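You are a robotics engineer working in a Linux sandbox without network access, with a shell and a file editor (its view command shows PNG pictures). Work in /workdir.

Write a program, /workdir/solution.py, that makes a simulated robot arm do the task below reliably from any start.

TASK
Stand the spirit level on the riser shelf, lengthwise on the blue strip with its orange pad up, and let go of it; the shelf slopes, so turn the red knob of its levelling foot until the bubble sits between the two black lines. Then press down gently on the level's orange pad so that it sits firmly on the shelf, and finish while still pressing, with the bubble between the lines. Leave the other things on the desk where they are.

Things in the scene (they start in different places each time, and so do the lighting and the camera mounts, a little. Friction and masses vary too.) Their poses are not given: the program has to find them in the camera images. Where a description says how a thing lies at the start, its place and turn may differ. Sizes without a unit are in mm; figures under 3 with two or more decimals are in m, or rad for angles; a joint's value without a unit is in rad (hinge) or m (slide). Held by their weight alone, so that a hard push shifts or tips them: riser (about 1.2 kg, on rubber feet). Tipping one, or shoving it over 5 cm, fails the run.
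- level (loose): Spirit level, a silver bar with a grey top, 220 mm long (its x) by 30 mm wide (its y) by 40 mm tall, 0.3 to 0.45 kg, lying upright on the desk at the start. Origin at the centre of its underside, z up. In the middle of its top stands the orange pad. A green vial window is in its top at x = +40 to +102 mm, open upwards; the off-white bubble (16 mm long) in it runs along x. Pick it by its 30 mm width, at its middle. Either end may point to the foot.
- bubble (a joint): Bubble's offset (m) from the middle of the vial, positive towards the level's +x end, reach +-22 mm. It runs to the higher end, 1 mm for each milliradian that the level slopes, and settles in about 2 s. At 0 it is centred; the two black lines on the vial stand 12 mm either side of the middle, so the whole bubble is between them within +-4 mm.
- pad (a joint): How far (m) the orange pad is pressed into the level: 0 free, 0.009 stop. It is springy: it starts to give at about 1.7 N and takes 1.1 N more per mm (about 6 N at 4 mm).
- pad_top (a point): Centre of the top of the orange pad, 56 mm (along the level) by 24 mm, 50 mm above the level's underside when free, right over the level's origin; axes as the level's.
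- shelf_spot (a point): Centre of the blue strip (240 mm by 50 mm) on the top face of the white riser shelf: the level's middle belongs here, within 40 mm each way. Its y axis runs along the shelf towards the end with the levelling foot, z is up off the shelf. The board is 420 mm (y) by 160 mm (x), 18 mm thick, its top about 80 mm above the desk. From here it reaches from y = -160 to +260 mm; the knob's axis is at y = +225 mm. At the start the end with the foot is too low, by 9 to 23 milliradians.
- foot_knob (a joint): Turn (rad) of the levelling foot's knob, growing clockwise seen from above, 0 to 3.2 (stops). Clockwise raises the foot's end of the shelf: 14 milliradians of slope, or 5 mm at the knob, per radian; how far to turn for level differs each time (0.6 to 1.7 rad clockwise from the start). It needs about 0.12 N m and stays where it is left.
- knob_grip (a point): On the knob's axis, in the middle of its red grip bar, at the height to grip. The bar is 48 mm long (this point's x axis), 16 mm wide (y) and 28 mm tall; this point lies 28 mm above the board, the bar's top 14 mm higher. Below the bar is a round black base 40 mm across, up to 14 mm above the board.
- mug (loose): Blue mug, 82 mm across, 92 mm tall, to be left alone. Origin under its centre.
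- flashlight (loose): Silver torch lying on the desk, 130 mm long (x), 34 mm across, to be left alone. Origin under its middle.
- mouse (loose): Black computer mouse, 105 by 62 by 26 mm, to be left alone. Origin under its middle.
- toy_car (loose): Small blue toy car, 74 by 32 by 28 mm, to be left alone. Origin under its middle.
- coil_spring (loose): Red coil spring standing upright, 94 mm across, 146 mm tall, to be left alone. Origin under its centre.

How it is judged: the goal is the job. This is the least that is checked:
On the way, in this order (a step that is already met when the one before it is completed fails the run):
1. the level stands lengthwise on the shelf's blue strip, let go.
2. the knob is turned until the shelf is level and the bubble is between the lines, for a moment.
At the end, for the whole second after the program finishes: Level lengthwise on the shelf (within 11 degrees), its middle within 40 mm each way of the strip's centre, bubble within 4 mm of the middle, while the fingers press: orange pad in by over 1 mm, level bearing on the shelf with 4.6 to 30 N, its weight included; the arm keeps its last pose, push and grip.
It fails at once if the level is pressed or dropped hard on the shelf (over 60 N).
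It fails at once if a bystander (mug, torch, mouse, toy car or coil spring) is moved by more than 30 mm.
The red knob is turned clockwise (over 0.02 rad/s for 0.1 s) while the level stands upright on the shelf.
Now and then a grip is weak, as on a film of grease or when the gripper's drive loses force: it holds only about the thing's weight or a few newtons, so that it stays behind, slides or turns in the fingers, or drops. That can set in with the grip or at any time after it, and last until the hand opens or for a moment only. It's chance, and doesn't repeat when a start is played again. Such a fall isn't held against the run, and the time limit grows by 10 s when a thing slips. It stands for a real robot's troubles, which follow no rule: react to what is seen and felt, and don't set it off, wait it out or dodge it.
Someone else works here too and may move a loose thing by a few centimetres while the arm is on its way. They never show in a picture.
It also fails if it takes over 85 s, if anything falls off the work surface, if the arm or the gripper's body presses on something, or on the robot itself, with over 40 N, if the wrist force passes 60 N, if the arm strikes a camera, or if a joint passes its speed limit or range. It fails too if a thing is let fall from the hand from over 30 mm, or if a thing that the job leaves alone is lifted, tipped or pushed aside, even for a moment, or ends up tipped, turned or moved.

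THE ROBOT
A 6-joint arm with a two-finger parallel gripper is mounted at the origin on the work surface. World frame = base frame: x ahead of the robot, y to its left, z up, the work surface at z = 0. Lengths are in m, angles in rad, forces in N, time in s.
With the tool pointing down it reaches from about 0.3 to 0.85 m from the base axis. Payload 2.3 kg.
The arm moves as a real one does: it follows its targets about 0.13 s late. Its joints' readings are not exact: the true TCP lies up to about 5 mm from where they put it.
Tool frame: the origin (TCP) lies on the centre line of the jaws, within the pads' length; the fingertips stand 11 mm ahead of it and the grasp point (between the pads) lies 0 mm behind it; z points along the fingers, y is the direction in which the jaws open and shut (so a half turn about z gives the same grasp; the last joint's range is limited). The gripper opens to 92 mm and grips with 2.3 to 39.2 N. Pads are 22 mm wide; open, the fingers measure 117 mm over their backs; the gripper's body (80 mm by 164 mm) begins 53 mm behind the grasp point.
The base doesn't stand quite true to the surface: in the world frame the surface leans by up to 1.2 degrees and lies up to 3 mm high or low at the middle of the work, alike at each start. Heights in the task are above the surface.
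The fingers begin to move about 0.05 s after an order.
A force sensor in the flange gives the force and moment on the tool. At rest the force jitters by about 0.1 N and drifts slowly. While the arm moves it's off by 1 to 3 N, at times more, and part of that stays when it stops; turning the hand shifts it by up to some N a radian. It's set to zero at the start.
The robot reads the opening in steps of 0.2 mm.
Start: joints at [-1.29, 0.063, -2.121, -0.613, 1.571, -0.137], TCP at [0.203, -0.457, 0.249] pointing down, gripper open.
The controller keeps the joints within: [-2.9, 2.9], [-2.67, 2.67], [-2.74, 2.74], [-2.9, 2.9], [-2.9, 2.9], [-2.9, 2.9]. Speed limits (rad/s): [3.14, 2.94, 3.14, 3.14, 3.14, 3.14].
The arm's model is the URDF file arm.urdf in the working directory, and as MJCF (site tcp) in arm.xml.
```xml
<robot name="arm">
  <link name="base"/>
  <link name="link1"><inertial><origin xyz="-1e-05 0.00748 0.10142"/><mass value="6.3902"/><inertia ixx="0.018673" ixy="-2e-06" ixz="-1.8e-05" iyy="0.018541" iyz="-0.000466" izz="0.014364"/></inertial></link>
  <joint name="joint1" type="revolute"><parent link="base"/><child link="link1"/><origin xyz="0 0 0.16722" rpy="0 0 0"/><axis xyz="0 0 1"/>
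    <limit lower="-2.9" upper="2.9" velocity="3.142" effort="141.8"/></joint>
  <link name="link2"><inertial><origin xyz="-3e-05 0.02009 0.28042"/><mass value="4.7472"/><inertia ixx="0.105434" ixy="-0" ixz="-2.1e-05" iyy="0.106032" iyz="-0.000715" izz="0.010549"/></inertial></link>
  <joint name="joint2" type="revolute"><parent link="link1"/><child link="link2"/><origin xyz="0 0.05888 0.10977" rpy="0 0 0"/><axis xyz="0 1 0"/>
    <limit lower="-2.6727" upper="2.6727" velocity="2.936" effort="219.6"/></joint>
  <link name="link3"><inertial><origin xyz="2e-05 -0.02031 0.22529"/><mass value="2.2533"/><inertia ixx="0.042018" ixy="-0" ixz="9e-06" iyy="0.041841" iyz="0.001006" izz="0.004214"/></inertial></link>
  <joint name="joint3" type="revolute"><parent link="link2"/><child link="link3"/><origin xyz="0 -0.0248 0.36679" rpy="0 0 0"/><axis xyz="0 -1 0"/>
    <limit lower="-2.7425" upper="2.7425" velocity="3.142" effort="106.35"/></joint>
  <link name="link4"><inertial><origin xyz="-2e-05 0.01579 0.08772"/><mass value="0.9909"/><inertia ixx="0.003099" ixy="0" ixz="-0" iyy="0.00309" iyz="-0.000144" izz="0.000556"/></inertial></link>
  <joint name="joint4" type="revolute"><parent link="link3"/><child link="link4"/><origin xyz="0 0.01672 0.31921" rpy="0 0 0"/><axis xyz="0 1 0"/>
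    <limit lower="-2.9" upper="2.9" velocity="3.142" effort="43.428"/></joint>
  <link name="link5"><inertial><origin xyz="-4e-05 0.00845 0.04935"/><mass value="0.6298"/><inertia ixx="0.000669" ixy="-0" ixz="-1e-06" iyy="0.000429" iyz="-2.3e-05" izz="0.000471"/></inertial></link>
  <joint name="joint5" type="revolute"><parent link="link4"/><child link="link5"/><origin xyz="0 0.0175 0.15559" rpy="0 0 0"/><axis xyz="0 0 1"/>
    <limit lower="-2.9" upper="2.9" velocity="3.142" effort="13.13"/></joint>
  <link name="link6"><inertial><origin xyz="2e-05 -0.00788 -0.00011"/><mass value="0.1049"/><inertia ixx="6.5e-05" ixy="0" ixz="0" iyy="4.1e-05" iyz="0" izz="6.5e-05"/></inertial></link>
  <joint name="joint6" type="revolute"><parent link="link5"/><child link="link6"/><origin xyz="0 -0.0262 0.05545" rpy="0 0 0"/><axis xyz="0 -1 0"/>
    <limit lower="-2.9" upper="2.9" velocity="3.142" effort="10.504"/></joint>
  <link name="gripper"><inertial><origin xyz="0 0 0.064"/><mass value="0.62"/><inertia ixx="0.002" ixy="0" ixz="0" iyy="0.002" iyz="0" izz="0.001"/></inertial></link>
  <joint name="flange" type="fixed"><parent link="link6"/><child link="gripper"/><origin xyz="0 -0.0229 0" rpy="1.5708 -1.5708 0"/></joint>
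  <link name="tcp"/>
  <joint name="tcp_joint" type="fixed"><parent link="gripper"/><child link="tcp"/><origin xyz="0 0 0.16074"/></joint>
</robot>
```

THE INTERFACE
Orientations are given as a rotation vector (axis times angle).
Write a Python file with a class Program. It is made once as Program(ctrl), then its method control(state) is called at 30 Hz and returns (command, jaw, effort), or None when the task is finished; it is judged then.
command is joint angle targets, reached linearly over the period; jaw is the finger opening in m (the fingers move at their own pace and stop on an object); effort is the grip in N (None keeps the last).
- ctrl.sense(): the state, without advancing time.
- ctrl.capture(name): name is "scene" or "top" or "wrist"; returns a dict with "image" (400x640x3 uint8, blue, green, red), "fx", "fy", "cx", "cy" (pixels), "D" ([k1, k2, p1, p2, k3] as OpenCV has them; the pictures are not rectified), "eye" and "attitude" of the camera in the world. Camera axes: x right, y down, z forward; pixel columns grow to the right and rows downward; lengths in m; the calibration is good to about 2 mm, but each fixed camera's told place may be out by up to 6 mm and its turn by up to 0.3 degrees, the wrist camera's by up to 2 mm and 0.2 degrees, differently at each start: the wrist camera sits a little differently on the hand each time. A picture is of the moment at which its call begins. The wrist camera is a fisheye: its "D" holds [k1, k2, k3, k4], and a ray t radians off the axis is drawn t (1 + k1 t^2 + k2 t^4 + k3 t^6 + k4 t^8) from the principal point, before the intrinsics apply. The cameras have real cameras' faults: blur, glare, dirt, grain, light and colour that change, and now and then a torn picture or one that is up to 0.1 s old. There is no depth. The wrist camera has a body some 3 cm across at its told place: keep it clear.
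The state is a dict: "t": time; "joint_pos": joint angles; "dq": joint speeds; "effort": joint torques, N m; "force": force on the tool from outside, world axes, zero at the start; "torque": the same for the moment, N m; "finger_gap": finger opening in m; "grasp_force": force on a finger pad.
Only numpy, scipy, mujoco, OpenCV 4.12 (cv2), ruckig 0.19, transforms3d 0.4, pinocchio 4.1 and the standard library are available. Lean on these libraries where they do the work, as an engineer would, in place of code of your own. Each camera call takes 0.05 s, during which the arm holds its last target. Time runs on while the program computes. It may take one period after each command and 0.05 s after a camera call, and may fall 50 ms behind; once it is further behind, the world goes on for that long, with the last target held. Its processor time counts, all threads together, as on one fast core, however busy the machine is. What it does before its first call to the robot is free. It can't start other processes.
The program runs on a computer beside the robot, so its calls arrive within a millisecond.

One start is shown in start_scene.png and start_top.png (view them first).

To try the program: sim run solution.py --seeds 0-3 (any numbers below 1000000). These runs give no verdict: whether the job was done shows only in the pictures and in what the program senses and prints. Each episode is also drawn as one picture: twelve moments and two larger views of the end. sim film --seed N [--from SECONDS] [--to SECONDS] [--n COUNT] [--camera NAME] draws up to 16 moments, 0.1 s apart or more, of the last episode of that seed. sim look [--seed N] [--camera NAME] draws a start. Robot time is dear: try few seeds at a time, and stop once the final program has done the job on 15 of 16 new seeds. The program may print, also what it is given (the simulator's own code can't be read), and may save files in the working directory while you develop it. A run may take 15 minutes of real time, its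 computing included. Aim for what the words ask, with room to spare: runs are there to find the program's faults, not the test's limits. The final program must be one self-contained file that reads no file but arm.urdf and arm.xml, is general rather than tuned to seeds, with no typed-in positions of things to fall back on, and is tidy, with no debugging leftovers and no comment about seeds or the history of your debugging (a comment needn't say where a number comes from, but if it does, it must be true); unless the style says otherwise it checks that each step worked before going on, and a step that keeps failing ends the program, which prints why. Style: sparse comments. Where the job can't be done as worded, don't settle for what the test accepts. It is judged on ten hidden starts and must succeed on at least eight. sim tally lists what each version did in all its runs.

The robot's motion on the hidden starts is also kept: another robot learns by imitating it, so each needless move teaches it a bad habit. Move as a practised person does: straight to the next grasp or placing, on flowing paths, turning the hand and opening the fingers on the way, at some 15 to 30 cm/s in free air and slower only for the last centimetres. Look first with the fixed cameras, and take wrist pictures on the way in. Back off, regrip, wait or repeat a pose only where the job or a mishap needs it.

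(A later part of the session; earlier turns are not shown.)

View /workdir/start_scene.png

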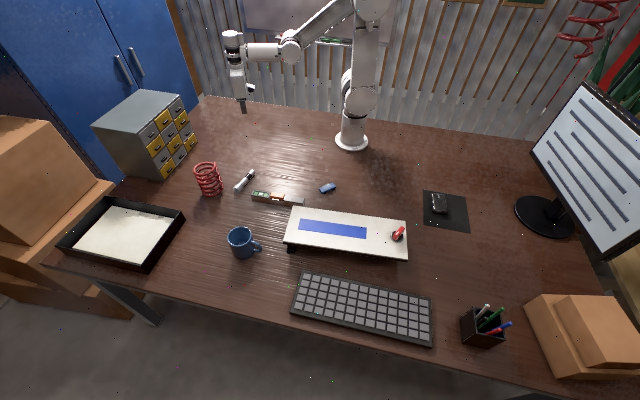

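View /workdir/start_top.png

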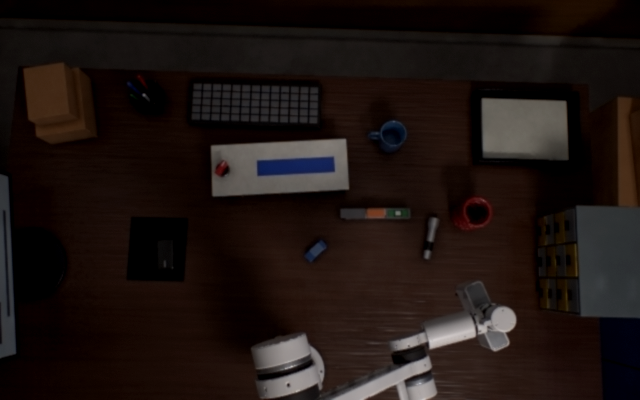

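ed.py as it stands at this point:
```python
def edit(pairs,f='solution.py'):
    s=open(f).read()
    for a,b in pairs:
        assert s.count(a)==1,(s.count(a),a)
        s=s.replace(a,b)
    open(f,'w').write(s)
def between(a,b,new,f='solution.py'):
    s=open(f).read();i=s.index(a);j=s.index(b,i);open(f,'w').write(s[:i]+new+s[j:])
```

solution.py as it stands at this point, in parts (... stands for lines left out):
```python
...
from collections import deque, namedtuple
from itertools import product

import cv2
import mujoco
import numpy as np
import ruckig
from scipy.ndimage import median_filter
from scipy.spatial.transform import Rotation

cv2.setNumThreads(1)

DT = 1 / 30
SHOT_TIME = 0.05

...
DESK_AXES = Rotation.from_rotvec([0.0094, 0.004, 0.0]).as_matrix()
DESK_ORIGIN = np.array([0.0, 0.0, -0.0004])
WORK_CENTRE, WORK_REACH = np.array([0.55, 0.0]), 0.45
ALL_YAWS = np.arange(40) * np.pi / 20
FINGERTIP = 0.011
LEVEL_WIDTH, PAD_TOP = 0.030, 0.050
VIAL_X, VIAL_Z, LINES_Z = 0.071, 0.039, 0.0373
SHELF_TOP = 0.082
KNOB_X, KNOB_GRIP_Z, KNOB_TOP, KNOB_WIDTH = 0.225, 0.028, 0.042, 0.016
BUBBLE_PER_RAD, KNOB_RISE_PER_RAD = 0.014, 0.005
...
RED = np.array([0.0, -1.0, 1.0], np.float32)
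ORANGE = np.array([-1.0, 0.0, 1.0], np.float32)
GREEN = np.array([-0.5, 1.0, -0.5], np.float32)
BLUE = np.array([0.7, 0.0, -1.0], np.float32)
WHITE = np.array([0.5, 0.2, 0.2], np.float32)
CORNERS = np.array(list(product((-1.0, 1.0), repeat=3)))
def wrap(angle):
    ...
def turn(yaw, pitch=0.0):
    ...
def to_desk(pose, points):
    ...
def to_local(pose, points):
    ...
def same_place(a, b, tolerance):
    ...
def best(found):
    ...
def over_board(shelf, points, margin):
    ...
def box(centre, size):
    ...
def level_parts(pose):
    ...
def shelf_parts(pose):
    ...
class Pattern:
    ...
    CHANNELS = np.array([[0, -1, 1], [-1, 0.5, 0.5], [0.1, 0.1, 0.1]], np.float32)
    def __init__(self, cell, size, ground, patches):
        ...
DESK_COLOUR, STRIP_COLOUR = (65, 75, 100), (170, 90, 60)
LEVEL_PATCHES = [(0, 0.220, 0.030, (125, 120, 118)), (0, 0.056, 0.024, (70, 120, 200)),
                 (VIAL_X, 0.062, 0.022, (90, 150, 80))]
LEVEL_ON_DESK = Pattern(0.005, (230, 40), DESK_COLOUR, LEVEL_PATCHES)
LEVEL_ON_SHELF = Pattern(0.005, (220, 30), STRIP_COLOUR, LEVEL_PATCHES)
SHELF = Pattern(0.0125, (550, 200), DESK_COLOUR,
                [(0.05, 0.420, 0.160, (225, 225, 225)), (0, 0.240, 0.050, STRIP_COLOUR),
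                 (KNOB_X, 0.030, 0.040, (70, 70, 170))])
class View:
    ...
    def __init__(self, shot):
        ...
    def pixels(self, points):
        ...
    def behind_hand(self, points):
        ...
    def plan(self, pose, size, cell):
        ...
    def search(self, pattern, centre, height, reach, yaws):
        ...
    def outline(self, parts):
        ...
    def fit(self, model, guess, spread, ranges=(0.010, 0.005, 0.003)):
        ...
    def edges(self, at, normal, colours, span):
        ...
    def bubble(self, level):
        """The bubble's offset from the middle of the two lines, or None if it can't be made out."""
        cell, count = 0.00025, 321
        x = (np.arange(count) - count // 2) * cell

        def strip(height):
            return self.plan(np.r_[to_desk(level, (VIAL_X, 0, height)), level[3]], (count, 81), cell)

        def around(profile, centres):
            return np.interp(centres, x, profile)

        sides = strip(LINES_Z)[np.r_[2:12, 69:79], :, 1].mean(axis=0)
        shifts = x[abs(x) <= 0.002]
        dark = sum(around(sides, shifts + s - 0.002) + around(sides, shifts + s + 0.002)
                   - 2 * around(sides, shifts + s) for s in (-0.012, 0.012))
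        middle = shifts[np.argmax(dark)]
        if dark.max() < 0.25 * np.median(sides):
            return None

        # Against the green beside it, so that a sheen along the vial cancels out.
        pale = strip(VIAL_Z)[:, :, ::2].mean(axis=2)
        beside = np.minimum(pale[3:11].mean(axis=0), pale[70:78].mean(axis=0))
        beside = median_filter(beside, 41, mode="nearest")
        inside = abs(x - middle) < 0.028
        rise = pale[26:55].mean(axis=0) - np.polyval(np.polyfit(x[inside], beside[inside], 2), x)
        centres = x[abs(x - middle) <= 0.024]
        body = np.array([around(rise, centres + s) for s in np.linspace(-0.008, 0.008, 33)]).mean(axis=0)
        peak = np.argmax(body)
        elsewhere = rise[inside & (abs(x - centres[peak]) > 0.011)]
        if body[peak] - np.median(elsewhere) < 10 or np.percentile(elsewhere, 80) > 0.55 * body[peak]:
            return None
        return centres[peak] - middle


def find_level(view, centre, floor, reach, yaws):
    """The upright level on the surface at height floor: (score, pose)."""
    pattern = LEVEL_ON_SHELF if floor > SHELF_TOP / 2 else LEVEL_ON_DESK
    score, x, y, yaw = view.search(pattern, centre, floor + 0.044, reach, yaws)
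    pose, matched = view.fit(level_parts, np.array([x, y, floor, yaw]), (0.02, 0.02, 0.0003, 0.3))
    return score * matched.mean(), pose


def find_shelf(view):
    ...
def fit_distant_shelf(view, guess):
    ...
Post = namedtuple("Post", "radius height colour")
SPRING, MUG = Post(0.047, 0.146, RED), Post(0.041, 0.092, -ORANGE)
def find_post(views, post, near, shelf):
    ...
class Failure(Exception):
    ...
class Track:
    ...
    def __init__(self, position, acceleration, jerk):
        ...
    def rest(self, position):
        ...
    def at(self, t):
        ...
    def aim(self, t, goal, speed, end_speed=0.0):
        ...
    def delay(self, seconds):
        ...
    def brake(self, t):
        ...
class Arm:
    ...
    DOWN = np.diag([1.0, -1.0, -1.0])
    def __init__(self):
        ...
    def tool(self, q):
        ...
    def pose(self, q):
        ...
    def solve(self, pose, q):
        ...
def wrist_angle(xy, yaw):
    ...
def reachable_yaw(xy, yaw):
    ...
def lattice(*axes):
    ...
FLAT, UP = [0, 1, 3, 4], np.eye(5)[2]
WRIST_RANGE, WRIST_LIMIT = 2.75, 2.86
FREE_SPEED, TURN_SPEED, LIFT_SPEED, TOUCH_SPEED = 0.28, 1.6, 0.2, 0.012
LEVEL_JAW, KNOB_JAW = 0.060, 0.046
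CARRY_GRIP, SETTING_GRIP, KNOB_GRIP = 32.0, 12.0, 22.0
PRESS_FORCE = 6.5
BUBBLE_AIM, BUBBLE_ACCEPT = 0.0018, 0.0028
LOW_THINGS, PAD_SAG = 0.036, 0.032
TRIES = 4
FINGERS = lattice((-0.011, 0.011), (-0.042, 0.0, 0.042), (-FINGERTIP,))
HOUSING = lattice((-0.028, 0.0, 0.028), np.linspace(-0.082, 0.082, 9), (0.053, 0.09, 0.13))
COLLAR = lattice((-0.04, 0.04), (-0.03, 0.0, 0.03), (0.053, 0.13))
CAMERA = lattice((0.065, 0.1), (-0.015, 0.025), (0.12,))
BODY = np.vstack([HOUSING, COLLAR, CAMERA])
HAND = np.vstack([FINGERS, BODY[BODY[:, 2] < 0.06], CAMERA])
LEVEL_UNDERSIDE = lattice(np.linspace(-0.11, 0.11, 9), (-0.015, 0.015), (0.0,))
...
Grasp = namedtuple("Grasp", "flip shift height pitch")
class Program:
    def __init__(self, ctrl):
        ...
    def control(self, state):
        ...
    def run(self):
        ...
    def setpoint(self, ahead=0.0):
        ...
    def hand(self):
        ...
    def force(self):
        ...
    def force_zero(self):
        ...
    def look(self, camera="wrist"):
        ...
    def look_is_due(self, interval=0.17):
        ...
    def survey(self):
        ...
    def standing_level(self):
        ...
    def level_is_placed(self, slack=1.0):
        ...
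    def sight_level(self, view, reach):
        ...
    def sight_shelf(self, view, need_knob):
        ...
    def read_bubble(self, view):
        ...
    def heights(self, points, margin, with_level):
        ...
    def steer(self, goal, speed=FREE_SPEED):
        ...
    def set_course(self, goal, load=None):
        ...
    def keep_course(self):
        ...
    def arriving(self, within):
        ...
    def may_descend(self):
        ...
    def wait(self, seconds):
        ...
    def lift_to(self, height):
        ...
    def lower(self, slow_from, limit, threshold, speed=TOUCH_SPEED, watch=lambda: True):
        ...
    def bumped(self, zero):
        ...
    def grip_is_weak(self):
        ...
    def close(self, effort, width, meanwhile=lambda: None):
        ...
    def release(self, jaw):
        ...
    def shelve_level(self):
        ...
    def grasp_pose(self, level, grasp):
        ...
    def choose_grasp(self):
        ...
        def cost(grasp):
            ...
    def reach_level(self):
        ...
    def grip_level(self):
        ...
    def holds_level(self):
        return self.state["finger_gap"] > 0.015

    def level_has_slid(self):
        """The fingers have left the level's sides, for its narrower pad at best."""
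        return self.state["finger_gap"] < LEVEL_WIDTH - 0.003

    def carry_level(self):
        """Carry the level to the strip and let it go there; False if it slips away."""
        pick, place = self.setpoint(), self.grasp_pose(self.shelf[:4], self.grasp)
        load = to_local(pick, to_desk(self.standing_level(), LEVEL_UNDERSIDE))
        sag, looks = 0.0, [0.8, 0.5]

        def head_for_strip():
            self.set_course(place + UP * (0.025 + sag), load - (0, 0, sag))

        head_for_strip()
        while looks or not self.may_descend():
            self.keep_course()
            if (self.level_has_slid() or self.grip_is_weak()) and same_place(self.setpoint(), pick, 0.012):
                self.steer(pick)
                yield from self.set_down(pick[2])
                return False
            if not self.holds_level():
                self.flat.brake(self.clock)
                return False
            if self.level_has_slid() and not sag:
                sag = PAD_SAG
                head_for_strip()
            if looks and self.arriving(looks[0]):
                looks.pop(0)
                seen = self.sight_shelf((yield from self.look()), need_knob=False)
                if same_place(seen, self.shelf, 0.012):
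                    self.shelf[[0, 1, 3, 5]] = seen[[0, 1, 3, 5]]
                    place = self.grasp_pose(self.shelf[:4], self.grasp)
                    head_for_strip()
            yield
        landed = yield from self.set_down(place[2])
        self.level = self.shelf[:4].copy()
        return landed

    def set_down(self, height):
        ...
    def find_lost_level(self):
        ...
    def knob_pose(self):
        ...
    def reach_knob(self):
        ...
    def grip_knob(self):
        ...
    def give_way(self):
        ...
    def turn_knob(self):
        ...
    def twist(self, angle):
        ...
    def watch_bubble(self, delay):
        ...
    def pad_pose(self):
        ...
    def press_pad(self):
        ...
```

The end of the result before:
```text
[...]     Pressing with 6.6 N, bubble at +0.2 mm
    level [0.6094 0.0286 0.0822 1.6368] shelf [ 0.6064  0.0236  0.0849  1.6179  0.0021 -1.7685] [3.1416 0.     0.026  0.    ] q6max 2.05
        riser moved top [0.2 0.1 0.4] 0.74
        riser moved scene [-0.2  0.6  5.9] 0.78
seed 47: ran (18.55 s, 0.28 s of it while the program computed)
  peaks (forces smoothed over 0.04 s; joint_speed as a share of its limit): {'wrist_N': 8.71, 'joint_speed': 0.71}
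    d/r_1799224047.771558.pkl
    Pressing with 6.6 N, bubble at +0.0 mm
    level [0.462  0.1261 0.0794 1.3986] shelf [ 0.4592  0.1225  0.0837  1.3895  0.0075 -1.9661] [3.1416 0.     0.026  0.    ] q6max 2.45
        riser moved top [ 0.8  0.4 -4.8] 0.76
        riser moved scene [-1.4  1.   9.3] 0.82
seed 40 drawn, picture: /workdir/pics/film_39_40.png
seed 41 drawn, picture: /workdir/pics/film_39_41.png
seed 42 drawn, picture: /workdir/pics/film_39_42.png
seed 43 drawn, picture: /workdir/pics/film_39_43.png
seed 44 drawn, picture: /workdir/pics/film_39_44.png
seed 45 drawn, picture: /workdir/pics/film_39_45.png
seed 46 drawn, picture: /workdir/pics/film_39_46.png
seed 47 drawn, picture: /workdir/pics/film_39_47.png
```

```bash
cd /workdir; cat > t9.py <<'E'
import pickle,sys
from solution import *
pics,log=pickle.load(open(sys.argv[1],'rb'));ims=[]
for t,n,w,c,L,S in pics:
    if n=='wrist' and ('grip_knob' in w or 'bubble' in w or 'press' in w):
        v=View(c);g=L.copy();g[2]=S[2];p,m=v.fit(level_parts,g,(.005,.005,.002,.03),(.006,.003));print(round(t,2),w,m.round(2),v.bubble(p))
        ims.append(v.plan(np.r_[to_desk(p,(VIAL_X,0,VIAL_Z)),p[3]],(400,160),.00025).astype(np.uint8))
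ims+=[ims[0]*0]*2
cv2.imwrite('m.png',np.vstack([np.hstack(ims[i:i+3]) for i in range(0,len(ims)-2,3)]))
E
python t9.py d/r_1799224000.401243.pkl
```

View /workdir/m.png

```text
9.18 turn_knob/grip_knob [0.62 0.88] -0.01575
9.39 turn_knob/grip_knob [0.32 0.92] -0.016
9.61 turn_knob/grip_knob [0.32 0.92] -0.0165
12.46 turn_knob/watch_bubble [0.   0.76] 0.0
12.64 turn_knob/watch_bubble [0.  0.8] 0.0005
12.82 turn_knob/watch_bubble [0.  0.8] 0.0005
14.44 press_pad [0.59 0.76] None
16.06 press_pad/watch_bubble [0.32 0.72] None
16.24 press_pad/watch_bubble [0.27 0.76] None
16.43 press_pad/watch_bubble [0.26 0.8 ] None
16.61 press_pad/watch_bubble [0.3  0.78] None
16.79 press_pad/watch_bubble [0.29 0.8 ] None
```

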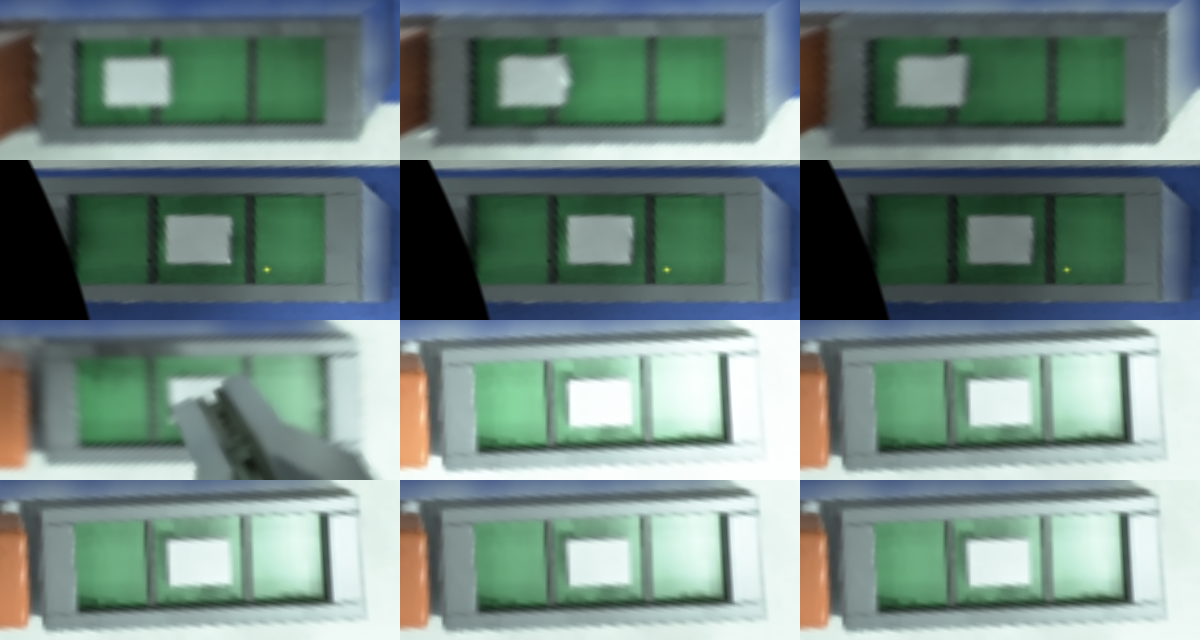

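```bash
cd /workdir; cp solution.py old.py; python - <<'E'
from ed import *
between("        # Against the green beside it","def find_level","""        # The bubble is known by its four edges, which a sheen on the vial doesn't have.
        pale = strip(VIAL_Z)[:, :, ::2].mean(axis=2)
        centres = x[abs(x - middle) <= 0.024]
        core, depths = pale[26:55].mean(axis=0), np.linspace(0.0002, 0.002, 8)
        ends = [np.mean([around(core, centres + side * (0.008 - d)) - around(core, centres + side * (0.008 + d))
                         for d in depths], axis=0) for side in (-1, 1)]
        flanks = [np.mean([around(half[20:30].mean(axis=0) - half[3:12].mean(axis=0), centres + s)
                           for s in np.linspace(-0.008, 0.008, 17)], axis=0) for half in (pale, pale[::-1])]
        steps = np.array(ends + flanks)
        peak = np.argmax(steps.sum(axis=0))
        if steps[:, peak].min() < max(4.0, 0.25 * steps[:, peak].mean()):
            return None
        return centres[peak] - middle


""")
edit([("from scipy.ndimage import median_filter\n",""),
("    def carry_level(self):","    def carry_level(self, may_regrip=True):"),
("""                yield from self.set_down(pick[2])
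                return False
""","""                return ((yield from self.set_down(pick[2])) and may_regrip and (yield from self.grip_level())
                        and (yield from self.carry_level(may_regrip=False)))
"""),
])
E
cat > t10.py <<'E'
import pickle,glob,old
from solution import *
np.set_printoptions(precision=2,suppress=True,linewidth=250)
R=[]
for f in sorted(glob.glob('d/r_*')):
    pics,log=pickle.load(open(f,'rb'))
    for t,n,w,c,L,S in pics:
        if n=='wrist' and ('turn_knob' in w or 'bubble' in w):
            v=View(c);g=L.copy();g[2]=S[2];p,m=v.fit(level_parts,g,(.005,.005,.002,.03),(.006,.003))
            if m[1]<.45: R.append((np.nan,np.nan));continue
            a,b=old.View(c).bubble(p),v.bubble(p);R.append(np.array([a,b],float)*1000)
            if not abs(R[-1][0]-R[-1][1])<.8: print(f[-14:],round(t,2),w,R[-1])
R=np.array(R);print(len(R),np.isnan(R).sum(0));d=R[:,1]-R[:,0]
for a,b in((-25,-19),(-19,-5),(-5,5)):k=(R[:,0]>a)&(R[:,0]<=b);print(a,b,np.nanmean(d[k]),np.nanstd(d[k]))
E
python t10.py
```

```text
864.558512.pkl 10.27 turn_knob/grip_knob [nan nan]
864.558512.pkl 10.48 turn_knob/grip_knob [-24.  nan]
864.558512.pkl 13.8 turn_knob/watch_bubble [15.75   nan]
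864.558512.pkl 13.98 turn_knob/watch_bubble [nan nan]
864.558512.pkl 14.17 turn_knob/watch_bubble [15.75   nan]
864.558512.pkl 14.35 turn_knob/watch_bubble [nan nan]
864.558512.pkl 14.53 turn_knob/watch_bubble [nan nan]
864.558512.pkl 14.9 turn_knob/watch_bubble [15.75   nan]
864.558512.pkl 17.25 turn_knob/watch_bubble [nan nan]
864.558512.pkl 17.8 turn_knob/watch_bubble [nan nan]
864.558512.pkl 17.98 turn_knob/watch_bubble [nan nan]
000.401243.pkl 16.06 press_pad/watch_bubble [ nan 0.75]
000.401243.pkl 16.24 press_pad/watch_bubble [nan 0.5]
000.401243.pkl 16.43 press_pad/watch_bubble [ nan 0.25]
000.401243.pkl 16.61 press_pad/watch_bubble [ nan 0.25]
000.401243.pkl 16.79 press_pad/watch_bubble [ nan 0.25]
322 [17 16]
-25 -19 0.05263157894736833 0.116949926543626
-19 -5 0.037162162162162116 0.09797297297297311
-5 5 0.0291005291005291 0.12258129987516503
```

```bash
cd /workdir; cat > t11.py <<'E'
from solution import *
r=np.random.default_rng(0);bad=0;n=0;over=0
for k in range(30000):
    T=Track(r.uniform(-.5,.5,4)*[1,1,3,0.02],[0.7, 0.7, 4.0, 2.0], [3.5, 3.5, 20.0, 10.0]);Z=Track([.1],[.7],[4.]);t=0;g=r.uniform(-.5,.5,4)*[1,1,3,0]
    for j in range(6):
        try:
            n+=1;w=abs(g[:2]-T.at(t)[0][:2]);sh=np.maximum(w/(np.linalg.norm(w)+1e-9),.5)
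            T.aim(t,g,[*(sh*(.28 if j<3 else r.choice([.28,.05]))),1.6,.6]);Z.aim(t,[r.uniform(.02,.2)],[r.choice([.05,.14,.2])],r.choice([0,-.012]))
            if r.random()<.05:T.brake(t+.1)
        except Exception as e: bad+=1;msg=str(e)[:200]
        t=max(t+.1,T.end-r.uniform(-.1,.8));t=np.ceil(t*30)/30;g=g+r.normal(size=4)*[1,1,10,0]*r.choice([0,1e-5,1e-3,2e-2])
print(n,bad,bad and msg)
E
python t11.py
inj(){ (cat solution.py devtail.py; echo "PHASE,KIND,DELAY,DUR='$2','$3',$4,$5"; cat inj.py) > inj_$1.py; sim run inj_$1.py --seeds $1 > inj_$1.txt; }
inj 50 carry_level weak 0.1 99 & inj 51 carry_level drop 1.35 0.5; wait;  cat inj_5[01].txt | grep -v "^ *[0-9.]* bubble [-0-9]"; sed -n '1,/^class Failure/p' solution.py
```

```text
180000 127 
[ruckig] maximum velocity limit nan of DoF 0 should be larger than or equal to zero.
seed 50: ran (19.45 s, 0.2 s of it while the program computed)
  peaks (forces smoothed over 0.04 s; joint_speed as a share of its limit): {'wrist_N': 7.72, 'joint_speed': 0.73}
  printed:
    d/r_1799224159.475806.pkl
    0.00 survey [ 0.2018 -0.4541  0.2544 -1.153  -0.0087] F[0. 0. 0.] gap 91.9
    0.20 shelve_level/reach_level [ 0.2018 -0.4541  0.2544 -1.153  -0.0086] F[-0.  -0.2  0. ] gap 91.9
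    1.60 shelve_level/grip_level [ 0.3219 -0.3736  0.1606 -2.3079 -0.0022] F[ 1.7  0.9 -0.9] gap 60.1
    2.82 shelve_level/grip_level/close [ 0.359  -0.3392  0.0251 -2.6659 -0.0017] F[ 2.8  2.6 -0.6] gap 60.1
    3.22 shelve_level/carry_level [ 0.3605 -0.3409  0.0269 -2.6659  0.0004] F[ 2.9  2.8 -2.4] gap 29.7
    3.35 shelve_level/carry_level/set_down/lower [ 0.3605 -0.3409  0.0269 -2.6659  0.0003] F[ 2.4  2.9 -0. ] gap 29.9
    4.05 shelve_level/carry_level/set_down [ 0.3601 -0.3408  0.0348 -2.6664  0.    ] F[4.1 0.2 3.6] gap 29.9
    4.18 shelve_level/carry_level/set_down/release [ 0.3597 -0.3403  0.032  -2.6665 -0.0006] F[4.  1.6 1.2] gap 29.9
    4.32 shelve_level/carry_level/grip_level [ 0.3599 -0.3406  0.0329 -2.6665 -0.0002] F[ 3.5  2.2 -0.3] gap 36.2
    4.72 shelve_level/carry_level/grip_level/close [ 0.3595 -0.3402  0.0269 -2.6664 -0.0004] F[3.7 1.9 0.5] gap 59.9
    5.12 shelve_level/carry_level/carry_level [ 0.3599 -0.3406  0.0257 -2.6664 -0.0001] F[ 3.1  2.4 -4.1] gap 29.7
    7.22 shelve_level/carry_level/carry_level/set_down/lower [ 0.5128  0.0299  0.1347 -1.5465 -0.    ] F[ 1.   0.7 -4.2] gap 29.7
    8.18 shelve_level/carry_level/carry_level/set_down [ 0.5413  0.0858  0.1118 -1.3759 -0.0004] F[-0.9  0.1  3.7] gap 29.9
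    8.28 shelve_level/carry_level/carry_level/set_down/release [ 0.5417  0.0859  0.1114 -1.3757 -0.0007] F[ 0.6 -0.2  4.2] gap 29.9
    8.42 reach_knob [ 0.5415  0.0859  0.1112 -1.3757 -0.0005] F[ 0.7 -0.3 -0.2] gap 36.2
    10.00 turn_knob/grip_knob [ 0.5013  0.3001  0.1529 -0.2447 -0.0009] F[ 2.  -3.3 -0.7] gap 46.0
    10.83 turn_knob/grip_knob/close [ 0.4937  0.3058  0.1049 -0.1803  0.0045] F[ 1.6 -2.6 -0.4] gap 46.0
    11.23 turn_knob/twist [ 0.4947  0.3063  0.1064 -0.179  -0.0009] F[ 1.4 -3.2  0.5] gap 16.1
    13.33 turn_knob/watch_bubble [ 0.4948  0.3056  0.1137 -1.6946 -0.0023] F[ 1.6 -5.3  2.2] gap 15.9
    14.27 turn_knob/release [ 0.4948  0.3056  0.1136 -1.697  -0.0023] F[ 1.9 -5.4  2.1] gap 15.9
    14.45 press_pad [ 0.4942  0.3063  0.1134 -1.6975  0.0005] F[ 1.1  1.  -0.2] gap 22.1
    16.17 press_pad/lower [ 0.5346  0.1185  0.1623  0.0479 -0.0024] F[ 1.3 -1.8 -0.1] gap 0.4
    17.30 press_pad/watch_bubble [ 0.5425  0.0862  0.1428  0.3793 -0.0019] F[ 0.9 -2.2  5.6] gap 0.4
    Pressing with 6.7 N, bubble at -0.2 mm
    18.00  [ 0.5425  0.0862  0.1419  0.3793 -0.0016] F[ 1.9 -2.4  6.4] gap 0.4
    level [0.5412 0.0872 0.0818 1.7737] shelf [ 0.5392  0.0851  0.0843  1.7696  0.0039 -1.6973] [3.1416 0.     0.026  0.    ] q6max 2.13
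        riser moved top [ 0.4  0.1 -3. ] 0.73
        riser moved scene [-1.3  0.5 13.2] 0.85
seed 50 drawn, picture: /workdir/pics/film_40_50.png
1 run
seed 51: ran (22.76 s, 0.41 s of it while the program computed)
  peaks (forces smoothed over 0.04 s; joint_speed as a share of its limit): {'wrist_N': 8.33, 'joint_speed': 0.75}
  printed:
    d/r_1799224159.322579.pkl
    0.00 survey [ 0.2018 -0.4542  0.2544 -1.153  -0.0087] F[0. 0. 0.] gap 91.9
    0.20 shelve_level/reach_level [ 0.2017 -0.4542  0.2544 -1.153  -0.0086] F[0.  0.1 0.1] gap 91.9
    2.06 shelve_level/grip_level [ 0.4373 -0.3853  0.125  -2.8135 -0.0015] F[ 0.3 -0.7 -0.1] gap 60.1
    2.99 shelve_level/grip_level/close [ 0.443  -0.3875  0.0255 -2.8768 -0.0024] F[-0.6  0.3  0.3] gap 60.1
    3.39 shelve_level/carry_level [ 0.4445 -0.3882  0.0267 -2.8752  0.0008] F[-0.1  1.3 -0.5] gap 29.7
    5.12 shelve_level/carry_level/set_down/lower [ 0.4779 -0.1051  0.1359 -1.9391  0.0001] F[1.2 1.9 0.2] gap 31.2
    5.39 shelve_level/carry_level/set_down/release [ 0.4849 -0.0575  0.1346 -1.7432 -0.0008] F[0.1 0.6 1.5] gap 24.9
    5.59 shelve_level/find_lost_level/lift_to [ 0.4873 -0.0496  0.133  -1.6998  0.    ] F[-1.2 -0.1  0.1] gap 33.4
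    6.29 shelve_level/find_lost_level [ 0.4887 -0.0494  0.1742 -1.6962 -0.0008] F[1.  0.2 0.7] gap 60.1
    6.33 shelve_level/find_lost_level/lift_to [ 0.4885 -0.0494  0.1744 -1.6963 -0.0007] F[0.6 0.1 1. ] gap 60.1
    7.24 shelve_level/find_lost_level [ 0.4886 -0.0488  0.2505 -1.695  -0.0008] F[0.2 0.5 0.8] gap 60.1
    7.51 shelve_level/reach_level [ 0.4873 -0.0485  0.2491 -1.6951  0.0002] F[-0.6  0.4  0.8] gap 60.1
    8.53 shelve_level/grip_level [ 0.4715 -0.1231  0.2039 -2.038   0.0007] F[-0.   1.2  0.2] gap 60.1
    9.46 shelve_level/grip_level/close [ 0.4652 -0.1323  0.108  -2.0889 -0.0001] F[-0.2  0.8 -0. ] gap 60.1
    9.86 shelve_level/carry_level [ 0.4667 -0.133   0.1096 -2.0886  0.0001] F[-0.8  0.2 -0.3] gap 29.7
    10.59 shelve_level/carry_level/set_down/lower [ 0.4773 -0.0942  0.1354 -1.9106 -0.0003] F[-0.7  1.2 -2.8] gap 29.7
    11.89 shelve_level/carry_level/set_down [ 0.4922 -0.0519  0.1082 -1.7013 -0.0003] F[-1.6  0.6  3.8] gap 29.9
    11.99 shelve_level/carry_level/set_down/release [ 0.4928 -0.0519  0.108  -1.7011 -0.0006] F[-2.6  0.3  9.5] gap 29.9
    12.12 reach_knob [ 0.4927 -0.0518  0.1078 -1.7011 -0.0004] F[-0.3 -0.   1.2] gap 36.2
    13.74 turn_knob/grip_knob [ 0.5197  0.1654  0.1528 -0.64   -0.0001] F[-0.  -0.5  1.1] gap 46.0
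    14.57 turn_knob/grip_knob/close [ 0.5181  0.1728  0.1046 -0.6014  0.0043] F[-0.1  0.1  0.6] gap 46.0
    14.97 turn_knob/twist [ 0.5193  0.1722  0.1056 -0.601  -0.003 ] F[-1.8 -6.5  2.8] gap 16.1
    16.88 turn_knob/watch_bubble [ 0.5177  0.1709  0.1124 -1.9166 -0.0013] F[-3.5 -2.9  0.6] gap 15.9
    17.77 turn_knob/release [ 0.5176  0.1708  0.1122 -1.9219  0.0015] F[-2.4  1.7  2.7] gap 15.9
    17.96 press_pad [ 0.5175  0.1706  0.112  -1.9229  0.0011] F[0.2 0.7 0.4] gap 22.1
    19.61 press_pad/lower [ 0.4989 -0.0155  0.1599 -0.2923 -0.0012] F[-0.5 -0.1  0.8] gap 0.4
    20.61 press_pad/watch_bubble [ 0.4958 -0.0482  0.1426  0.0556 -0.002 ] F[-1.   2.2  5.6] gap 0.4
    Pressing with 6.7 N, bubble at -0.2 mm
    21.31  [ 0.4958 -0.0482  0.1416  0.0556 -0.0016] F[-0.8  2.1  7.2] gap 0.4
    level [ 0.4935 -0.0463  0.0792  1.4548] shelf [ 0.4897 -0.0504  0.0825  1.439   0.0011 -1.9221] [3.1416 0.     0.026  0.    ] q6max 2.11
        riser moved top [ 1.  -0.  -6.1] 0.75
        riser moved scene [-0.9  0.2  5. ] 0.77
seed 51 drawn, picture: /workdir/pics/film_41_51.png
1 run
"""Stand the spirit level on the riser, level the shelf with its knob, and press the level's pad.

All poses are in the desk frame (z = 0 on the desk). A thing's pose is (x, y, z, yaw);
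the hand's is (x, y, z, yaw, pitch), with yaw the heading of the tool's x axis.
"""
from collections import deque, namedtuple
from itertools import product

import cv2
import mujoco
import numpy as np
import ruckig
from scipy.spatial.transform import Rotation

cv2.setNumThreads(1)

DT = 1 / 30
SHOT_TIME = 0.05

# The desk's plane in the base frame, measured by touch.
DESK_AXES = Rotation.from_rotvec([0.0094, 0.004, 0.0]).as_matrix()
DESK_ORIGIN = np.array([0.0, 0.0, -0.0004])
WORK_CENTRE, WORK_REACH = np.array([0.55, 0.0]), 0.45
ALL_YAWS = np.arange(40) * np.pi / 20

FINGERTIP = 0.011
LEVEL_WIDTH, PAD_TOP = 0.030, 0.050
VIAL_X, VIAL_Z, LINES_Z = 0.071, 0.039, 0.0373
SHELF_TOP = 0.082
KNOB_X, KNOB_GRIP_Z, KNOB_TOP, KNOB_WIDTH = 0.225, 0.028, 0.042, 0.016
BUBBLE_PER_RAD, KNOB_RISE_PER_RAD = 0.014, 0.005

# Weights on blue, green and red under which a part stands out from what surrounds it.
RED = np.array([0.0, -1.0, 1.0], np.float32)
ORANGE = np.array([-1.0, 0.0, 1.0], np.float32)
GREEN = np.array([-0.5, 1.0, -0.5], np.float32)
BLUE = np.array([0.7, 0.0, -1.0], np.float32)
WHITE = np.array([0.5, 0.2, 0.2], np.float32)

CORNERS = np.array(list(product((-1.0, 1.0), repeat=3)))


def wrap(angle):
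    return (angle + np.pi) % (2 * np.pi) - np.pi


def turn(yaw, pitch=0.0):
    cy, sy, cp, sp = np.cos(yaw), np.sin(yaw), np.cos(pitch), np.sin(pitch)
    return np.array([[cy * cp, -sy, cy * sp], [sy * cp, cy, sy * sp], [-sp, 0.0, cp]])


def to_desk(pose, points):
    return np.asarray(points) @ turn(*pose[3:5]).T + pose[:3]


def to_local(pose, points):
    return (np.asarray(points) - pose[:3]) @ turn(*pose[3:5])


def same_place(a, b, tolerance):
    return (a is not None and b is not None and np.linalg.norm(a[:2] - b[:2]) < tolerance
            and abs(wrap(a[3] - b[3])) < 12 * tolerance)


def best(found):
    return max(found, key=lambda item: item[0])


def over_board(shelf, points, margin):
    return np.all(abs(to_local(shelf, points)[..., :2] - (0.05, 0)) < np.add((0.21, 0.08), margin), axis=-1)


def box(centre, size):
    return np.asarray(centre) + CORNERS * np.asarray(size) / 2


def level_parts(pose):
    return [(to_desk(pose, box((0, 0, 0.043), (0.056, 0.024, 0.014))), ORANGE),
            (to_desk(pose, box((VIAL_X, 0, VIAL_Z), (0.062, 0.022, 0))), GREEN)]


def shelf_parts(pose):
    """pose is (x, y, z, yaw, pitch) of the strip, x towards the foot, then the knob bar's heading."""
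    knob = np.r_[to_desk(pose, (KNOB_X, 0, KNOB_GRIP_Z)), pose[5]]
    return [(to_desk(pose, box((0, 0, 0), (0.240, 0.050, 0))), BLUE),
            (to_desk(pose, box((0.05, 0, 0), (0.420, 0.160, 0))), WHITE),
            (to_desk(knob, box((0, 0, 0), (0.0455, 0.015, 0.028))), RED)]


class Pattern:
    """A coarse picture of a thing from above, painted from (x, length, width, colour) patches."""
    CHANNELS = np.array([[0, -1, 1], [-1, 0.5, 0.5], [0.1, 0.1, 0.1]], np.float32)

    def __init__(self, cell, size, ground, patches):
        self.cell = cell
        x, y = np.meshgrid(*[np.arange(n) - (n - 1) / 2 for n in size])
        image = np.full(x.shape + (3,), ground, np.float32)
        for centre, length, width, colour in patches:
            cover = (np.clip((length / 2 - abs(x * 1e-3 - centre)) * 1e3 + 0.5, 0, 1)
                     * (abs(y * 1e-3) < width / 2))[..., None]
            image += cover * (np.float32(colour) - image)
        image = cv2.resize(image, None, fx=1e-3 / cell, fy=1e-3 / cell, interpolation=cv2.INTER_AREA)
        self.image = cv2.transform(image, self.CHANNELS)


DESK_COLOUR, STRIP_COLOUR = (65, 75, 100), (170, 90, 60)
LEVEL_PATCHES = [(0, 0.220, 0.030, (125, 120, 118)), (0, 0.056, 0.024, (70, 120, 200)),
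                 (VIAL_X, 0.062, 0.022, (90, 150, 80))]
LEVEL_ON_DESK = Pattern(0.005, (230, 40), DESK_COLOUR, LEVEL_PATCHES)
LEVEL_ON_SHELF = Pattern(0.005, (220, 30), STRIP_COLOUR, LEVEL_PATCHES)
SHELF = Pattern(0.0125, (550, 200), DESK_COLOUR,
                [(0.05, 0.420, 0.160, (225, 225, 225)), (0, 0.240, 0.050, STRIP_COLOUR),
                 (KNOB_X, 0.030, 0.040, (70, 70, 170))])


class View:
    """One camera picture with its geometry."""

    def __init__(self, shot):
        self.image = shot["image"].astype(np.float32)
        self.K = np.array([[shot["fx"], 0, shot["cx"]], [0, shot["fy"], shot["cy"]], [0, 0, 1.0]])
        self.D = np.asarray(shot["D"], float)
        self.on_wrist = len(self.D) == 4
        self.lens = cv2.fisheye if self.on_wrist else cv2
        self.eye = DESK_AXES.T @ (shot["eye"] - DESK_ORIGIN)
        self.axes = DESK_AXES.T @ Rotation.from_rotvec(shot["attitude"]).as_matrix()

    def pixels(self, points):
        rays = ((points - self.eye) @ self.axes).reshape(1, -1, 3)
        found = self.lens.projectPoints(rays, np.zeros(3), np.zeros(3), self.K, self.D)[0]
        return found.reshape(points.shape[:-1] + (2,))

    def behind_hand(self, points):
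        rays = (points - self.eye) @ self.axes
        return self.on_wrist & (rays[:, 1] > 0.42 * rays[:, 2]) & (abs(rays[:, 0]) < 2.6 * rays[:, 1])

    def plan(self, pose, size, cell):
        """The picture laid out on the horizontal plane through pose, columns along its x axis."""
        corner = to_desk(pose, (-(size[0] - 1) / 2 * cell, -(size[1] - 1) / 2 * cell, 0))
        rays = self.axes.T @ np.c_[turn(pose[3])[:, :2] * cell, corner - self.eye]
        maps = self.lens.initUndistortRectifyMap(self.K, self.D, np.linalg.inv(rays), np.eye(3),
                                                 size, cv2.CV_32FC1)
        return cv2.remap(self.image, *maps, cv2.INTER_LINEAR)

    def search(self, pattern, centre, height, reach, yaws):
        """Best match of the pattern within reach of centre: (correlation, x, y, yaw)."""
        rows, cols = pattern.image.shape[:2]
        slack = int(reach / pattern.cell)
        size = np.array([cols + 2 * slack, rows + 2 * slack])
        side = int(size[0]) + 4
        plan = self.plan(np.r_[centre[:2], height, 0], (2 * side, 2 * side), pattern.cell / 2)
        plan = cv2.transform(cv2.resize(plan, (side, side), interpolation=cv2.INTER_AREA), pattern.CHANNELS)
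        # Faint grain keeps blank areas from correlating with anything.
        plan += np.random.default_rng(0).standard_normal(plan.shape, np.float32)
        found = []
        for yaw in yaws:
            spin = turn(yaw)[:2, :2]
            warp = np.c_[spin, (side - 1) / 2 - spin @ (size - 1) / 2]
            turned = cv2.warpAffine(plan, warp, size.tolist(), flags=cv2.INTER_LINEAR | cv2.WARP_INVERSE_MAP,
                                    borderMode=cv2.BORDER_REFLECT)
            _, score, _, at = cv2.minMaxLoc(cv2.matchTemplate(turned, pattern.image, cv2.TM_CCOEFF_NORMED))
            found.append((score, *(centre[:2] + spin @ (np.array(at) - slack) * pattern.cell), yaw))
        return best(found)

    def outline(self, parts):
        """Samples on the parts' silhouettes: part numbers, and weights on the parts' corners."""
        owner, mix = [], []
        for n, (corners, _) in enumerate(parts):
            rays = corners - self.eye
            flat = (rays[:, :2] / -rays[:, 2:]).astype(np.float32)
            hull = cv2.convexHull(flat * 1000, clockwise=True, returnPoints=False).ravel()
            for a, b in zip(hull, np.roll(hull, -1)):
                count = int(np.clip(np.linalg.norm(corners[a] - corners[b]) / 0.003, 3, 18))
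                share = np.linspace(0.12, 0.88, count)
                rows = np.zeros((2, count, 8 * len(parts)))
                rows[:, :, 8 * n + a] = 1 - share, 0.99 - share
                rows[:, :, 8 * n + b] = share, share + 0.01
                owner += [n] * count
                mix.append(rows)
        return np.array(owner), np.concatenate(mix, axis=1)

    def fit(self, model, guess, spread, ranges=(0.010, 0.005, 0.003)):
        """Fit the model's outlines to the colour edges. Returns the pose and each part's matched share."""
        pose = np.array(guess, float)
        stiffness = np.diag(1 / np.square(spread))
        for reach in ranges:
            parts = model(pose)
            owner, mix = self.outline(parts)
            nudged = [parts] + [model(pose + 1e-4 * step) for step in np.eye(len(pose))]
            corners = np.array([np.vstack([c for c, _ in p]) for p in nudged])
            moved = self.pixels(mix[0] @ corners)
            at = moved[0]
            along = self.pixels(mix[1] @ corners[0]) - at
            normal = along[:, ::-1] * (1, -1) / (np.linalg.norm(along, axis=1, keepdims=True) + 1e-9)
            slope = np.einsum("knd,nd->nk", moved[1:] - at, normal) / 1e-4
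            span = max(2.5, reach * self.K[0, 0] / np.linalg.norm(pose[:3] - self.eye))
            offset, strength = self.edges(at, normal, np.array([c for _, c in parts])[owner], span)
            strength *= ~self.behind_hand(mix[0] @ corners[0])
            for n in range(len(parts)):
                typical = max(np.percentile(strength[owner == n], 75), 6.0)
                strength[owner == n] = np.clip(2 * strength[owner == n] / typical - 0.5, 0, 1)
            step = np.zeros(len(pose))
            for tolerance in (span, span / 2, span / 4, 0.6):
                weight = 4 * strength / (1 + ((offset - slope @ step) / tolerance) ** 2) ** 2
                step = np.linalg.solve(slope.T * weight @ slope + stiffness,
                                       slope.T * weight @ offset + stiffness @ (guess - pose))
            pose += step
        matched = (abs(offset - slope @ step) < 1.0) & (strength > 0.3)
        return pose, np.array([matched[owner == n].mean() for n in range(len(parts))])

    def edges(self, at, normal, colours, span):
        """Offset (pixels) and size of the strongest fall in colour along each outward normal."""
        steps = np.arange(-int(2 * span) - 3, int(2 * span) + 4) / 2
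        grid = (at[:, None] + normal[:, None] * steps[:, None]).astype(np.float32)
        line = np.einsum("nsc,nc->ns", cv2.remap(self.image, grid, None, cv2.INTER_LINEAR), colours)
        fall = (line[:, :-4] + line[:, 1:-3] - line[:, 3:-1] - line[:, 4:]) / 2
        peak = np.argmax(fall[:, 1:-1], axis=1) + 1
        a, b, c = (fall[np.arange(len(at)), peak + k] for k in (-1, 0, 1))
        fraction = np.clip((c - a) / np.maximum(2 * (2 * b - a - c), 1e-6), -0.5, 0.5)
        inside = np.all((at > span + 2) & (at < np.array(self.image.shape[1::-1]) - span - 3), axis=1)
        return steps[peak + 2] + fraction / 2, b * inside * (b >= np.maximum(a, c))

    def bubble(self, level):
        """The bubble's offset from the middle of the two lines, or None if it can't be made out."""
        cell, count = 0.00025, 321
        x = (np.arange(count) - count // 2) * cell

        def strip(height):
            return self.plan(np.r_[to_desk(level, (VIAL_X, 0, height)), level[3]], (count, 81), cell)

        def around(profile, centres):
            return np.interp(centres, x, profile)

        sides = strip(LINES_Z)[np.r_[2:12, 69:79], :, 1].mean(axis=0)
        shifts = x[abs(x) <= 0.002]
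        dark = sum(around(sides, shifts + s - 0.002) + around(sides, shifts + s + 0.002)
                   - 2 * around(sides, shifts + s) for s in (-0.012, 0.012))
        middle = shifts[np.argmax(dark)]
        if dark.max() < 0.25 * np.median(sides):
            return None

        # The bubble is known by its four edges, which a sheen on the vial doesn't have.
        pale = strip(VIAL_Z)[:, :, ::2].mean(axis=2)
        centres = x[abs(x - middle) <= 0.024]
        core, depths = pale[26:55].mean(axis=0), np.linspace(0.0002, 0.002, 8)
        ends = [np.mean([around(core, centres + side * (0.008 - d)) - around(core, centres + side * (0.008 + d))
                         for d in depths], axis=0) for side in (-1, 1)]
        flanks = [np.mean([around(half[20:30].mean(axis=0) - half[3:12].mean(axis=0), centres + s)
                           for s in np.linspace(-0.008, 0.008, 17)], axis=0) for half in (pale, pale[::-1])]
        steps = np.array(ends + flanks)
        peak = np.argmax(steps.sum(axis=0))
        if steps[:, peak].min() < max(4.0, 0.25 * steps[:, peak].mean()):
            return None
        return centres[peak] - middle


def find_level(view, centre, floor, reach, yaws):
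    """The upright level on the surface at height floor: (score, pose)."""
    pattern = LEVEL_ON_SHELF if floor > SHELF_TOP / 2 else LEVEL_ON_DESK
    score, x, y, yaw = view.search(pattern, centre, floor + 0.044, reach, yaws)
    pose, matched = view.fit(level_parts, np.array([x, y, floor, yaw]), (0.02, 0.02, 0.0003, 0.3))
    return score * matched.mean(), pose


def find_shelf(view):
    """The shelf anywhere in the work area: (score, pose)."""
    score, x, y, yaw = view.search(SHELF, WORK_CENTRE, SHELF_TOP, WORK_REACH, ALL_YAWS)
    guess = np.array([x, y, SHELF_TOP, wrap(yaw), 0.016, wrap(yaw) - np.pi / 2 - 0.4])
    quality, pose = fit_distant_shelf(view, guess)
    return score * quality, pose


def fit_distant_shelf(view, guess):
    pose, matched = view.fit(shelf_parts, guess, (0.02, 0.02, 0.0005, 0.2, 0.002, 0.3), (0.02, 0.01, 0.005))
    return matched[:2].mean(), pose


Post = namedtuple("Post", "radius height colour")
SPRING, MUG = Post(0.047, 0.146, RED), Post(0.041, 0.092, -ORANGE)


def find_post(views, post, near, shelf):
    """Centre of an upright round bystander within 0.42 m of near, or None."""
    cell, count = 0.005, 201
    u = (np.arange(count) - count // 2) * cell
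    r = np.hypot(*np.meshgrid(u, u))[83:-83, 83:-83]
    disc, ring = r < post.radius, (r > post.radius + 0.008) & (r < post.radius + 0.03)
    votes = np.zeros((count, count), np.float32)
    for view, share in product(views, (0.1, 0.5, 0.95)):
        plan = view.plan(np.r_[near[:2], share * post.height, 0], (count, count), cell)
        tint = plan @ post.colour / (plan.sum(axis=2) + 30)
        votes += np.clip(tint - np.median(tint), 0, 0.25) / (3 * len(views))
    votes = cv2.filter2D(votes, -1, disc / disc.sum() - ring / ring.sum())
    places = np.dstack([*np.meshgrid(u + near[0], u + near[1]), votes * 0])
    votes[over_board(shelf, places, 0.015) | (np.hypot(*np.meshgrid(u, u)) > 0.42)] = 0
    peak = np.unravel_index(np.argmax(votes), votes.shape)
    return places[peak][:2] if votes[peak] > 0.04 else None


class Failure(Exception):
```

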